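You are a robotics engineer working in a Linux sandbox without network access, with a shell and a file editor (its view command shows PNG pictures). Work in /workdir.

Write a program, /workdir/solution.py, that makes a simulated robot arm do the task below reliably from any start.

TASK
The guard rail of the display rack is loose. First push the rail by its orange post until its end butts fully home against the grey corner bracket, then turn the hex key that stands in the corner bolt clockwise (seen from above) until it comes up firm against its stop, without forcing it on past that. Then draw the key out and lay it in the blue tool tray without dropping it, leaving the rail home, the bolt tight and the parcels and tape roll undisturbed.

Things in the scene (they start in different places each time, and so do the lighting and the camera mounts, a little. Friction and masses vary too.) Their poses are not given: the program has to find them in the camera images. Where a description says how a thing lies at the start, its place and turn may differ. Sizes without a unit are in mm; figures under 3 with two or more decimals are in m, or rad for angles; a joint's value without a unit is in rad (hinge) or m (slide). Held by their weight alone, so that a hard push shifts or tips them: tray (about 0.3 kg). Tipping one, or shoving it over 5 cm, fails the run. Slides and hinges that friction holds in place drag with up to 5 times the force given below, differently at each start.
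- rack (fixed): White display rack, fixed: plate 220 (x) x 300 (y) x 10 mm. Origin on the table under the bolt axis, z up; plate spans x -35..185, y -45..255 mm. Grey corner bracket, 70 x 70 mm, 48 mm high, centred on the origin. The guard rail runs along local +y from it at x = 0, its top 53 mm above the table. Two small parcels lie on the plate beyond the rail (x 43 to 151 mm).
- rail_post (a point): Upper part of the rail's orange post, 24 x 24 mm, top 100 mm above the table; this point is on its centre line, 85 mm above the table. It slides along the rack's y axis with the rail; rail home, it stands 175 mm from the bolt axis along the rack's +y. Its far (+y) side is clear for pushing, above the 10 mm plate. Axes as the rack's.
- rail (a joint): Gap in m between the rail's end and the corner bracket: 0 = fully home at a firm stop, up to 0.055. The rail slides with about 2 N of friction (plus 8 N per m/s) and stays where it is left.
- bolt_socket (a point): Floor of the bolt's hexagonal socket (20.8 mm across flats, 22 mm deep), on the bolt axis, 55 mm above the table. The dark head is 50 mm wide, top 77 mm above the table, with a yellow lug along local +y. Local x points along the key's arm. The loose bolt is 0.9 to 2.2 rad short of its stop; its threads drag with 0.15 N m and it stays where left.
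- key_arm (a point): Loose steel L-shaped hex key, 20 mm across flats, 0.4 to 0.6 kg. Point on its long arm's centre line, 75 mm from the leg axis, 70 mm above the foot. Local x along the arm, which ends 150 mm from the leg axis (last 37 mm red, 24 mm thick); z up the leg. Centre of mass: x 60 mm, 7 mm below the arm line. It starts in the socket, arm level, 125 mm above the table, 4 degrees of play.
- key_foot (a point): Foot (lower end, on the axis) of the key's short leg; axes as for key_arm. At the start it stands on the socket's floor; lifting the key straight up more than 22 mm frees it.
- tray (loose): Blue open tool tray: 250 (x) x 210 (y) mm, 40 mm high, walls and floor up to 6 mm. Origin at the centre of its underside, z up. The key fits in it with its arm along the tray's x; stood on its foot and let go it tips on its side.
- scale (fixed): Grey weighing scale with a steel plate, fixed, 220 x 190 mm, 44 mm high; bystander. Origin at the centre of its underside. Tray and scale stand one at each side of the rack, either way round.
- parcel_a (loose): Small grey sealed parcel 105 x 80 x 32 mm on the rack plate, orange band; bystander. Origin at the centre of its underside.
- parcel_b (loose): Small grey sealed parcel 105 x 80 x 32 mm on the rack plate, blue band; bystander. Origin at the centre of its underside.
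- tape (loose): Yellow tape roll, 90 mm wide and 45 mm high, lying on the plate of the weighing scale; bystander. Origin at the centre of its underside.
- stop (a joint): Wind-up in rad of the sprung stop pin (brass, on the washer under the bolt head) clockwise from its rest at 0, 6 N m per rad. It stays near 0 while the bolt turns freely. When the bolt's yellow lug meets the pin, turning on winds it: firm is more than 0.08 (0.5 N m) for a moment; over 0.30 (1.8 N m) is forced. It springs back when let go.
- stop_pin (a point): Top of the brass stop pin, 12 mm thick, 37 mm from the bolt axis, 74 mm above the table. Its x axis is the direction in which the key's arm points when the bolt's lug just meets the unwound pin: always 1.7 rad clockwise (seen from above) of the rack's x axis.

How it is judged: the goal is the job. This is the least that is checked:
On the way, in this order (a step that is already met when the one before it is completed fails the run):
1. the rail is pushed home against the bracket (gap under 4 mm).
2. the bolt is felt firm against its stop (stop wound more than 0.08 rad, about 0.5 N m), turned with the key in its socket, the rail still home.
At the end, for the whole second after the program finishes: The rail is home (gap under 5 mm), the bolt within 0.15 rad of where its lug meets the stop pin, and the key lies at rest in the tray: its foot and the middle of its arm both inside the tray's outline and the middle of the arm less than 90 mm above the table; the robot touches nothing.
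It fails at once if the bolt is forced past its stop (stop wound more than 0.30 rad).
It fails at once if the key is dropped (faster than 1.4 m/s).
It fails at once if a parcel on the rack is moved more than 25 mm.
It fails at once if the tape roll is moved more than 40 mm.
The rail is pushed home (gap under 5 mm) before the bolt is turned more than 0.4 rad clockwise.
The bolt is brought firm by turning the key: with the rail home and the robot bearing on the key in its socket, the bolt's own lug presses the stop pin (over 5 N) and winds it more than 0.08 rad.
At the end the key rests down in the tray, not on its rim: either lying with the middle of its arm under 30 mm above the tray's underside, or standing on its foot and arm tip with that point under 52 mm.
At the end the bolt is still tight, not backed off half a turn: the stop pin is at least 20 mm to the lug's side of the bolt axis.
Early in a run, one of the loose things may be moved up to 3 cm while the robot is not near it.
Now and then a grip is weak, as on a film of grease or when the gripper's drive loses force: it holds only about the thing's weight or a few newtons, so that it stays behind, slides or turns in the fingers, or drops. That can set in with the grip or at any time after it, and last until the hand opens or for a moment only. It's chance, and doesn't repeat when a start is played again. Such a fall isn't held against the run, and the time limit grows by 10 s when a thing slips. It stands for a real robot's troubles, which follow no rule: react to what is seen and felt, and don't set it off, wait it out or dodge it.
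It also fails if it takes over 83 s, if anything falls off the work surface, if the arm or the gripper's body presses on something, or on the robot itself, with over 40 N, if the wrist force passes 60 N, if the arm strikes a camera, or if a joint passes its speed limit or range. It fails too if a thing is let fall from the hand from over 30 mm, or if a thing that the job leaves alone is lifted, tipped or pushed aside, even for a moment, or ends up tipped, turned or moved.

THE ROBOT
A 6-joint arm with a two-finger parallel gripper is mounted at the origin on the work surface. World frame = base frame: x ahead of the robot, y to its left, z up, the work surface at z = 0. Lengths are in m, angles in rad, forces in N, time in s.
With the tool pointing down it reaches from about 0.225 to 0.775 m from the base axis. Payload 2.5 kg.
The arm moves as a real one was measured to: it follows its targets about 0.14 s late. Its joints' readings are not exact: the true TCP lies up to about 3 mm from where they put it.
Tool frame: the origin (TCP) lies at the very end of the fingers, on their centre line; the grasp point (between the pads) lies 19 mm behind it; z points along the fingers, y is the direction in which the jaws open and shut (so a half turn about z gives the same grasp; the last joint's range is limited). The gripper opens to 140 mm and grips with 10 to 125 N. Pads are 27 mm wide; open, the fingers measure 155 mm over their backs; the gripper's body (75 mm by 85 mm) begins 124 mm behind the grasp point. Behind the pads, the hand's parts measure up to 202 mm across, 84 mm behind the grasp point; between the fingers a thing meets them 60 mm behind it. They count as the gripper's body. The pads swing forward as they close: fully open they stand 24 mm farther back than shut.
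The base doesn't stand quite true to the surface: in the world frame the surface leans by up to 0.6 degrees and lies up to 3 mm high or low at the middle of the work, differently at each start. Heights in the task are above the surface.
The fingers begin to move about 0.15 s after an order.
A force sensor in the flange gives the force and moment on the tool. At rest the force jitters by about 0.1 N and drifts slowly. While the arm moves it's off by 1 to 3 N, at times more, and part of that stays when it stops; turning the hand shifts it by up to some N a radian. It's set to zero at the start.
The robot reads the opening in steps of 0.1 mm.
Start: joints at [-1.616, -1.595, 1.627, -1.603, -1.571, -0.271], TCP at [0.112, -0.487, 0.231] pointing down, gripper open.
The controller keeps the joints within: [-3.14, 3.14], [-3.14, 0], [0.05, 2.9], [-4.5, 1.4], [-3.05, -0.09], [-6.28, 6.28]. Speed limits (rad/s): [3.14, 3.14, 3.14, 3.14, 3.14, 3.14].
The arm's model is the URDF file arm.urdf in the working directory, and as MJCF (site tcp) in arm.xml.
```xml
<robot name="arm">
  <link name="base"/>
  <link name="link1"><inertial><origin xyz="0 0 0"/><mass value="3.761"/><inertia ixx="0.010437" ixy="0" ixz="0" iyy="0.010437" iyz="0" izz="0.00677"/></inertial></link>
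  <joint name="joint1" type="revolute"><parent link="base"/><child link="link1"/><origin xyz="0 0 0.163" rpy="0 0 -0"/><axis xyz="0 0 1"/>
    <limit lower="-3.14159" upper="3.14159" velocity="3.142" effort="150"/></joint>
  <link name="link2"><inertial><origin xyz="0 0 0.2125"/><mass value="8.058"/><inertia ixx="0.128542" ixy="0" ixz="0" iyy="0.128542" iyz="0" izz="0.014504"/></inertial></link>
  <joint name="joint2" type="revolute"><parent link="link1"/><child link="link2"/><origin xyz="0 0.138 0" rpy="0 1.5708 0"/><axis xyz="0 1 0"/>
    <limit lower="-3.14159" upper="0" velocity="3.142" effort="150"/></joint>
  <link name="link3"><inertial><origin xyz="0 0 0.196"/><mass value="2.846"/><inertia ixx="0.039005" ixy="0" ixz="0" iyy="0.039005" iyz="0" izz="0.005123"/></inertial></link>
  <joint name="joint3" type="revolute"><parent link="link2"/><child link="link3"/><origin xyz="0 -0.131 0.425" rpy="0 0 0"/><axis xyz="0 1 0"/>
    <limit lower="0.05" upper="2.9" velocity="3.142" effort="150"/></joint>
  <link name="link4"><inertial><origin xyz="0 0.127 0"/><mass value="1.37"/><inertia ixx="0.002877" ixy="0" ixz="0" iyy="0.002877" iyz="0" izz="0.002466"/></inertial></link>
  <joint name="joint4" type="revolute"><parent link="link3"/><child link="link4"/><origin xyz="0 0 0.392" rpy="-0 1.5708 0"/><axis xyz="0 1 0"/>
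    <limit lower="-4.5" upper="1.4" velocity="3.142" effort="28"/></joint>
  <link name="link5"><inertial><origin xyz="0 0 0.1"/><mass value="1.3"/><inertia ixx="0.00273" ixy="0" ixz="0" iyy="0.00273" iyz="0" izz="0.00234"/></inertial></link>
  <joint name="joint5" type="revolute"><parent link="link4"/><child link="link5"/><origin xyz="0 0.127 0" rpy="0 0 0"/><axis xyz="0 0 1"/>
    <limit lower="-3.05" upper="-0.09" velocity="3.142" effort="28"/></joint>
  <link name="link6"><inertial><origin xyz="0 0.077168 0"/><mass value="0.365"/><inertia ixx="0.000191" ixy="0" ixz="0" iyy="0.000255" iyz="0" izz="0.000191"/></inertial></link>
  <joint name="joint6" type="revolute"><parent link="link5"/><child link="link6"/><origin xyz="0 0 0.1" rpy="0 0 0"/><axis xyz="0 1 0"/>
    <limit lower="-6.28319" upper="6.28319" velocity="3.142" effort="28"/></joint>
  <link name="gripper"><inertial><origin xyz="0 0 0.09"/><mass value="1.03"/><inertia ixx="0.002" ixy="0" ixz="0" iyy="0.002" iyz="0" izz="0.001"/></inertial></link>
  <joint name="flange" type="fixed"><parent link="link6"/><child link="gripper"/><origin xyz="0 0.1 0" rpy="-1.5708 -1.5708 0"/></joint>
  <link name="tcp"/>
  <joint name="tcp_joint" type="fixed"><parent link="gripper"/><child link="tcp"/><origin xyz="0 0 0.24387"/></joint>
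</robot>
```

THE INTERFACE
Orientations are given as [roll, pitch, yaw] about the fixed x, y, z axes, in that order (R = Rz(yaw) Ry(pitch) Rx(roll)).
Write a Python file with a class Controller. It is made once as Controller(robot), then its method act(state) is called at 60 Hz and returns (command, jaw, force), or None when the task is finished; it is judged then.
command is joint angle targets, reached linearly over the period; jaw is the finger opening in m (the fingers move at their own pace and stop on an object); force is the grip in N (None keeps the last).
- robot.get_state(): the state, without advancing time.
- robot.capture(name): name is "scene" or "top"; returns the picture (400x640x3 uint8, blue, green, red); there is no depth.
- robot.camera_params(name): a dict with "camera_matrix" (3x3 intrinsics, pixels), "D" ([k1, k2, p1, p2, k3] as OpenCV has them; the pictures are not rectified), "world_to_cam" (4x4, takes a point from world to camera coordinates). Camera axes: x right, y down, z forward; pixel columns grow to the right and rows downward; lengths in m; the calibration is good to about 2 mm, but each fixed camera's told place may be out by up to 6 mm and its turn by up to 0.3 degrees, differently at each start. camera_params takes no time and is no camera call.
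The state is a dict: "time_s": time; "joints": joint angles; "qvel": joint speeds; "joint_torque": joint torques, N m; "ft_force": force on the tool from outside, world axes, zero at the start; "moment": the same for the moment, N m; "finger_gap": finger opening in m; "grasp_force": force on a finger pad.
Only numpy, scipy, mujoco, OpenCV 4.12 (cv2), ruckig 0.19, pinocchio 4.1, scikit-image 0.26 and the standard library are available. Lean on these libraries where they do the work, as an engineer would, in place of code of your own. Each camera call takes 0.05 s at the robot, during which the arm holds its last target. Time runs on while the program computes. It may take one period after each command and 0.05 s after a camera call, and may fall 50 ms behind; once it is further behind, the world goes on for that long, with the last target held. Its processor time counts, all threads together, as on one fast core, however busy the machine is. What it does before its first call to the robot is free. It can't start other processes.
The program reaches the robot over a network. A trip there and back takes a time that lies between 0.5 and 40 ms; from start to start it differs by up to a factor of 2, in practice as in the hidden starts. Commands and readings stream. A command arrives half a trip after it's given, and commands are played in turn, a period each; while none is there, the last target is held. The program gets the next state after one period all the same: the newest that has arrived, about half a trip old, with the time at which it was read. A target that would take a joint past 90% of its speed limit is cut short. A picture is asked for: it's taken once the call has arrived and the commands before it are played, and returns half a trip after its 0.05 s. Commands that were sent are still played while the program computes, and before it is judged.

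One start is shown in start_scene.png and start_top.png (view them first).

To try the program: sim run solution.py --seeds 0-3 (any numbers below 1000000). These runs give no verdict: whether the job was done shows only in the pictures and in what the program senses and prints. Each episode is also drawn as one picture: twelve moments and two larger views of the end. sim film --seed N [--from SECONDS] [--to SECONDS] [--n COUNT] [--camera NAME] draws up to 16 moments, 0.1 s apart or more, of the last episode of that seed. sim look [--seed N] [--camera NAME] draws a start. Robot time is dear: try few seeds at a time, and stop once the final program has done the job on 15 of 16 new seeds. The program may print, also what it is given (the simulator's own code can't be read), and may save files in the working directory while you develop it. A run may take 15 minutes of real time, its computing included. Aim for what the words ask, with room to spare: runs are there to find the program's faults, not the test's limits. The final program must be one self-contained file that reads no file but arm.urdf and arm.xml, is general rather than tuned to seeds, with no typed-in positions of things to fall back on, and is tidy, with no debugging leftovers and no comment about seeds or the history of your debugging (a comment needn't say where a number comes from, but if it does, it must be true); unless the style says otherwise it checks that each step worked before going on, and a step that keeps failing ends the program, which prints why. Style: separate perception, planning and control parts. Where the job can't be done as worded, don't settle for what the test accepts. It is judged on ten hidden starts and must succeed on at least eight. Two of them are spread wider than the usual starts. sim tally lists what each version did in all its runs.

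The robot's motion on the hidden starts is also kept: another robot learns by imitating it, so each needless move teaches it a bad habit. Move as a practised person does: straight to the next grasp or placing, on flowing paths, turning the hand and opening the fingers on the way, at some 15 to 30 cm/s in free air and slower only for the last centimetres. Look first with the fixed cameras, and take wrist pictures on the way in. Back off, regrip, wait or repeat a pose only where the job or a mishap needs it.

View /workdir/start_scene.png

View /workdir/start_top.png

```bash
cd /workdir; ls -la; cat arm.xml; sim --help; sim run --help; sim look --help; sim film --help; nproc; python -V
```

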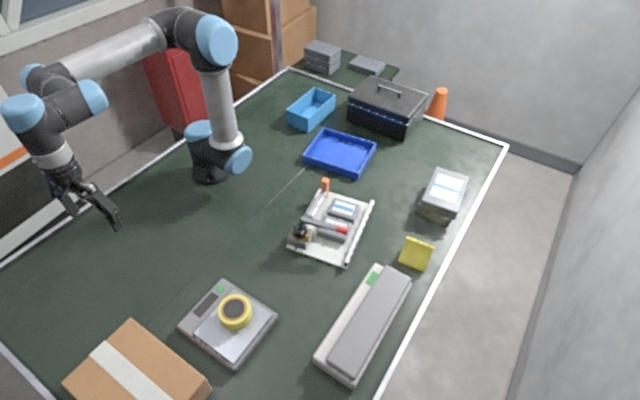

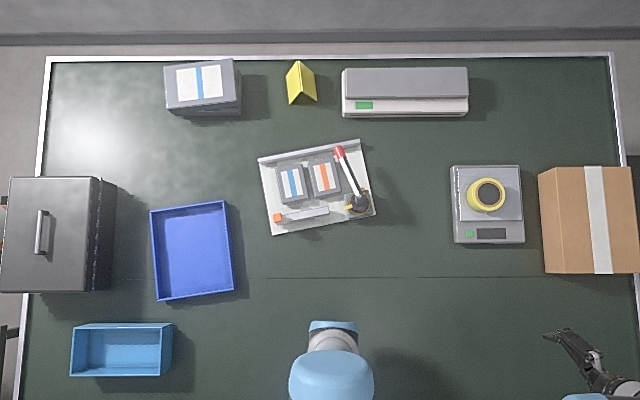

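```text
total 692
drwxr-xr-x  3 agent agent   4096 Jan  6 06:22 .
drwxr-xr-x 23 root  root    4096 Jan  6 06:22 ..
-rw-r--r--  1 agent agent   2854 Jan  1  1970 arm.urdf
-rw-r--r--  1 agent agent   1910 Jan  1  1970 arm.xml
drwxr-xr-x  2 agent agent   4096 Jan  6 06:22 pics
-rw-r--r--  1 agent agent 339434 Jan  1  1970 start_scene.png
-rw-r--r--  1 agent agent 347869 Jan  1  1970 start_top.png
<mujoco model="arm">
  <compiler angle="radian" eulerseq="XYZ"/>
  <worldbody>
    <body name="link1" pos="0 0 0.163" euler="0 0 -0">
      <joint name="joint1" axis="0 0 1" range="-3.14159 3.14159" armature="2.92"/>
      <inertial pos="0 0 0" mass="3.761" fullinertia="0.010437 0.010437 0.00677 0 0 0"/>
      <body name="link2" pos="0 0.138 0" euler="0 1.5708 0">
        <joint name="joint2" axis="0 1 0" range="-3.14159 0" armature="2.93"/>
        <inertial pos="0 0 0.2125" mass="8.058" fullinertia="0.128542 0.128542 0.014504 0 0 0"/>
        <body name="link3" pos="0 -0.131 0.425" euler="0 0 0">
          <joint name="joint3" axis="0 1 0" range="0.05 2.9" armature="2.59"/>
          <inertial pos="0 0 0.196" mass="2.846" fullinertia="0.039005 0.039005 0.005123 0 0 0"/>
          <body name="link4" pos="0 0 0.392" euler="-0 1.5708 0">
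            <joint name="joint4" axis="0 1 0" range="-4.5 1.4" armature="0.304"/>
            <inertial pos="0 0.127 0" mass="1.37" fullinertia="0.002877 0.002877 0.002466 0 0 0"/>
            <body name="link5" pos="0 0.127 0" euler="0 0 0">
              <joint name="joint5" axis="0 0 1" range="-3.05 -0.09" armature="0.299"/>
              <inertial pos="0 0 0.1" mass="1.3" fullinertia="0.00273 0.00273 0.00234 0 0 0"/>
              <body name="link6" pos="0 0 0.1" euler="0 0 0">
                <joint name="joint6" axis="0 1 0" range="-6.28319 6.28319" armature="0.292"/>
                <inertial pos="0 0.077168 0" mass="0.365" fullinertia="0.000191 0.000255 0.000191 0 0 0"/>
                <body name="gripper" pos="0 0.1 0" euler="-1.5708 -1.5708 0">
                  <inertial pos="0 0 0.090" mass="1.03" diaginertia="0.002 0.002 0.001"/>
                  <site name="tcp" pos="0 0 0.24387"/>
                </body>
              </body>
            </body>
          </body>
        </body>
      </body>
    </body>
  </worldbody>
</mujoco>usage: sim [-h] {run,look,film,tally} ...

positional arguments:
  {run,look,film,tally}

options:
  -h, --help            show this help message and exit
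usage: sim run [-h] [--seeds SEEDS] [--film] program

positional arguments:
  program

options:
  -h, --help     show this help message and exit
  --seeds SEEDS
  --film
usage: sim look [-h] [--seed SEED] [--camera CAMERA]

options:
  -h, --help       show this help message and exit
  --seed SEED
  --camera CAMERA
usage: sim film [-h] [--seed SEED] [--from START] [--to STOP] [--n N]
                [--camera CAMERA]

options:
  -h, --help       show this help message and exit
  --seed SEED
  --from START
  --to STOP
  --n N
  --camera CAMERA
4
Python 3.13.15
```

```bash
cd /workdir; time sim look --seed 1; sim look --seed 1 --camera top; ls -la pics; sim tally
cat > grab.py <<'E'
import numpy as np, cv2, pickle, os, glob
class Controller:
    def __init__(s, robot):
        d={}
        for n in ('top','scene'):
            d[n]=[robot.capture(n) for _ in range(2)]; d[n+'_p']=robot.camera_params(n)
        d['state']=robot.get_state()
        os.makedirs('data',exist_ok=True)
        k=len(glob.glob('data/*.pkl'))
        pickle.dump(d,open('data/s%d_%d.pkl'%(k,os.getpid()),'wb'))
        print(d['top_p'],d['scene_p'],d['state'])
    def act(s,st): return None
E
time sim run grab.py --seeds 0-1; ls data pics
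```

```text
picture: /workdir/pics/look_1.png
picture: /workdir/pics/look_2.png
total 688
drwxr-xr-x 2 agent agent   4096 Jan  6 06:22 .
drwxr-xr-x 3 agent agent   4096 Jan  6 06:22 ..
-rw-r--r-- 1 agent agent 340822 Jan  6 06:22 look_1.png
-rw-r--r-- 1 agent agent 351545 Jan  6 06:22 look_2.png
no runs yet
seed 0: ran (1.52 s)
  peaks (forces smoothed over 0.04 s; joint_speed as a share of its limit): {'wrist_N': 0.02, 'joint_speed': 0.0}
  printed:
    {'camera_matrix': array([[428.21174337,   0.        , 323.33637738],
           [  0.        , 428.21174337, 199.37126229],
           [  0.        ,   0.        ,   1.        ]]), 'D': array([0.00381258, 0.        , 0.        , 0.        , 0.        ]), 'world_to_cam': array([[-0.00731158, -0.99996629, -0.00373563, -0.00410711],
           [-0.98699997,  0.00781647, -0.16053023,  0.51763776],
           [ 0.16055402,  0.00251334, -0.98702386,  1.15963393],
           [ 0.        ,  0.        ,  0.        ,  1.        ]])} {'camera_matrix': array([[378.03280256,   0.        , 313.91416123],
           [  0.        , 378.03280256, 203.72972797],
           [  0.        ,   0.        ,   1.        ]]), 'D': array([0.01359015, 0.        , 0.        , 0.        , 0.        ]), 'world_to_cam': array([[ 0.84032278,  0.54207651,  0.00326714, -0.42013447],
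           [ 0.41532991, -0.63994464, -0.64650748, -0.13864828],
           [-0.34836573,  0.54463191, -0.76290065,  1.53978254],
           [ 0.        ,  0.        ,  0.        ,  1.        ]])} {'time_s': 0.225, 'joints': array([-1.616328, -1.594488,  1.627188, -1.6035  , -1.570788, -0.271224]), 'qvel': array([-2.00618151e-04, -1.04341100e-04,  1.02125421e-03, -4.59882649e-04,
            6.58711441e-04,  6.16004395e-05]), 'joint_torque': array([-8.37211060e-02, -2.25299194e+01, -2.37117157e+01, -2.63986547e+00,
           -4.61328188e-03, -4.80609281e-03]), 'ft_force': array([ 0.17080261,  0.04656919, -0.10795595]), 'moment': array([-0.01010012, -0.00911819, -0.0014284 ]), 'grasp_force': 0.0, 'finger_gap': 0.140052}
seed 1: ran (1.52 s)
  peaks (forces smoothed over 0.04 s; joint_speed as a share of its limit): {'wrist_N': 0.02, 'joint_speed': 0.0}
  printed:
    {'camera_matrix': array([[428.21174337,   0.        , 323.33637738],
           [  0.        , 428.21174337, 199.37126229],
           [  0.        ,   0.        ,   1.        ]]), 'D': array([0.00381258, 0.        , 0.        , 0.        , 0.        ]), 'world_to_cam': array([[-1.99369598e-02, -9.99795373e-01, -3.42490484e-03,
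             1.76190263e-02],
           [-9.86737470e-01,  2.02282960e-02, -1.61058938e-01,
             5.13877901e-01],
           [ 1.61095261e-01,  1.68456383e-04, -9.86938847e-01,
             1.18010419e+00],
           [ 0.00000000e+00,  0.00000000e+00,  0.00000000e+00,
             1.00000000e+00]])} {'camera_matrix': array([[378.03280256,   0.        , 313.91416123],
           [  0.        , 378.03280256, 203.72972797],
           [  0.        ,   0.        ,   1.        ]]), 'D': array([0.01359015, 0.        , 0.        , 0.        , 0.        ]), 'world_to_cam': array([[ 8.45898293e-01,  5.33343829e-01, -6.61383667e-04,
            -4.28933649e-01],
           [ 3.95413933e-01, -6.27968824e-01, -6.70300662e-01,
            -1.26491316e-01],
           [-3.57916050e-01,  5.66744666e-01, -7.42089338e-01,
             1.52399513e+00],
           [ 0.00000000e+00,  0.00000000e+00,  0.00000000e+00,
             1.00000000e+00]])} {'time_s': 0.2167, 'joints': array([-1.616304, -1.594488,  1.627212, -1.603524, -1.570776, -0.27132 ]), 'qvel': array([ 7.05847067e-04,  1.58531151e-04,  3.11659519e-04, -4.33838782e-05,
           -8.63033392e-04, -2.01751817e-04]), 'joint_torque': array([ 2.10163728e-01, -2.28081354e+01, -2.37038834e+01, -2.60967132e+00,
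            1.02476413e-02, -3.88403781e-03]), 'ft_force': array([0.02732043, 0.04566887, 0.13725753]), 'moment': array([ 0.00462414, -0.00461911, -0.00660227]), 'grasp_force': 0.0, 'finger_gap': 0.140052}
2 run
data:
s0_1030.pkl
s1_1029.pkl

pics:
look_1.png
look_2.png

real	0m5.866s
user	0m0.071s
sys	0m0.029s

real	0m10.945s
user	0m0.068s
sys	0m0.021s
```

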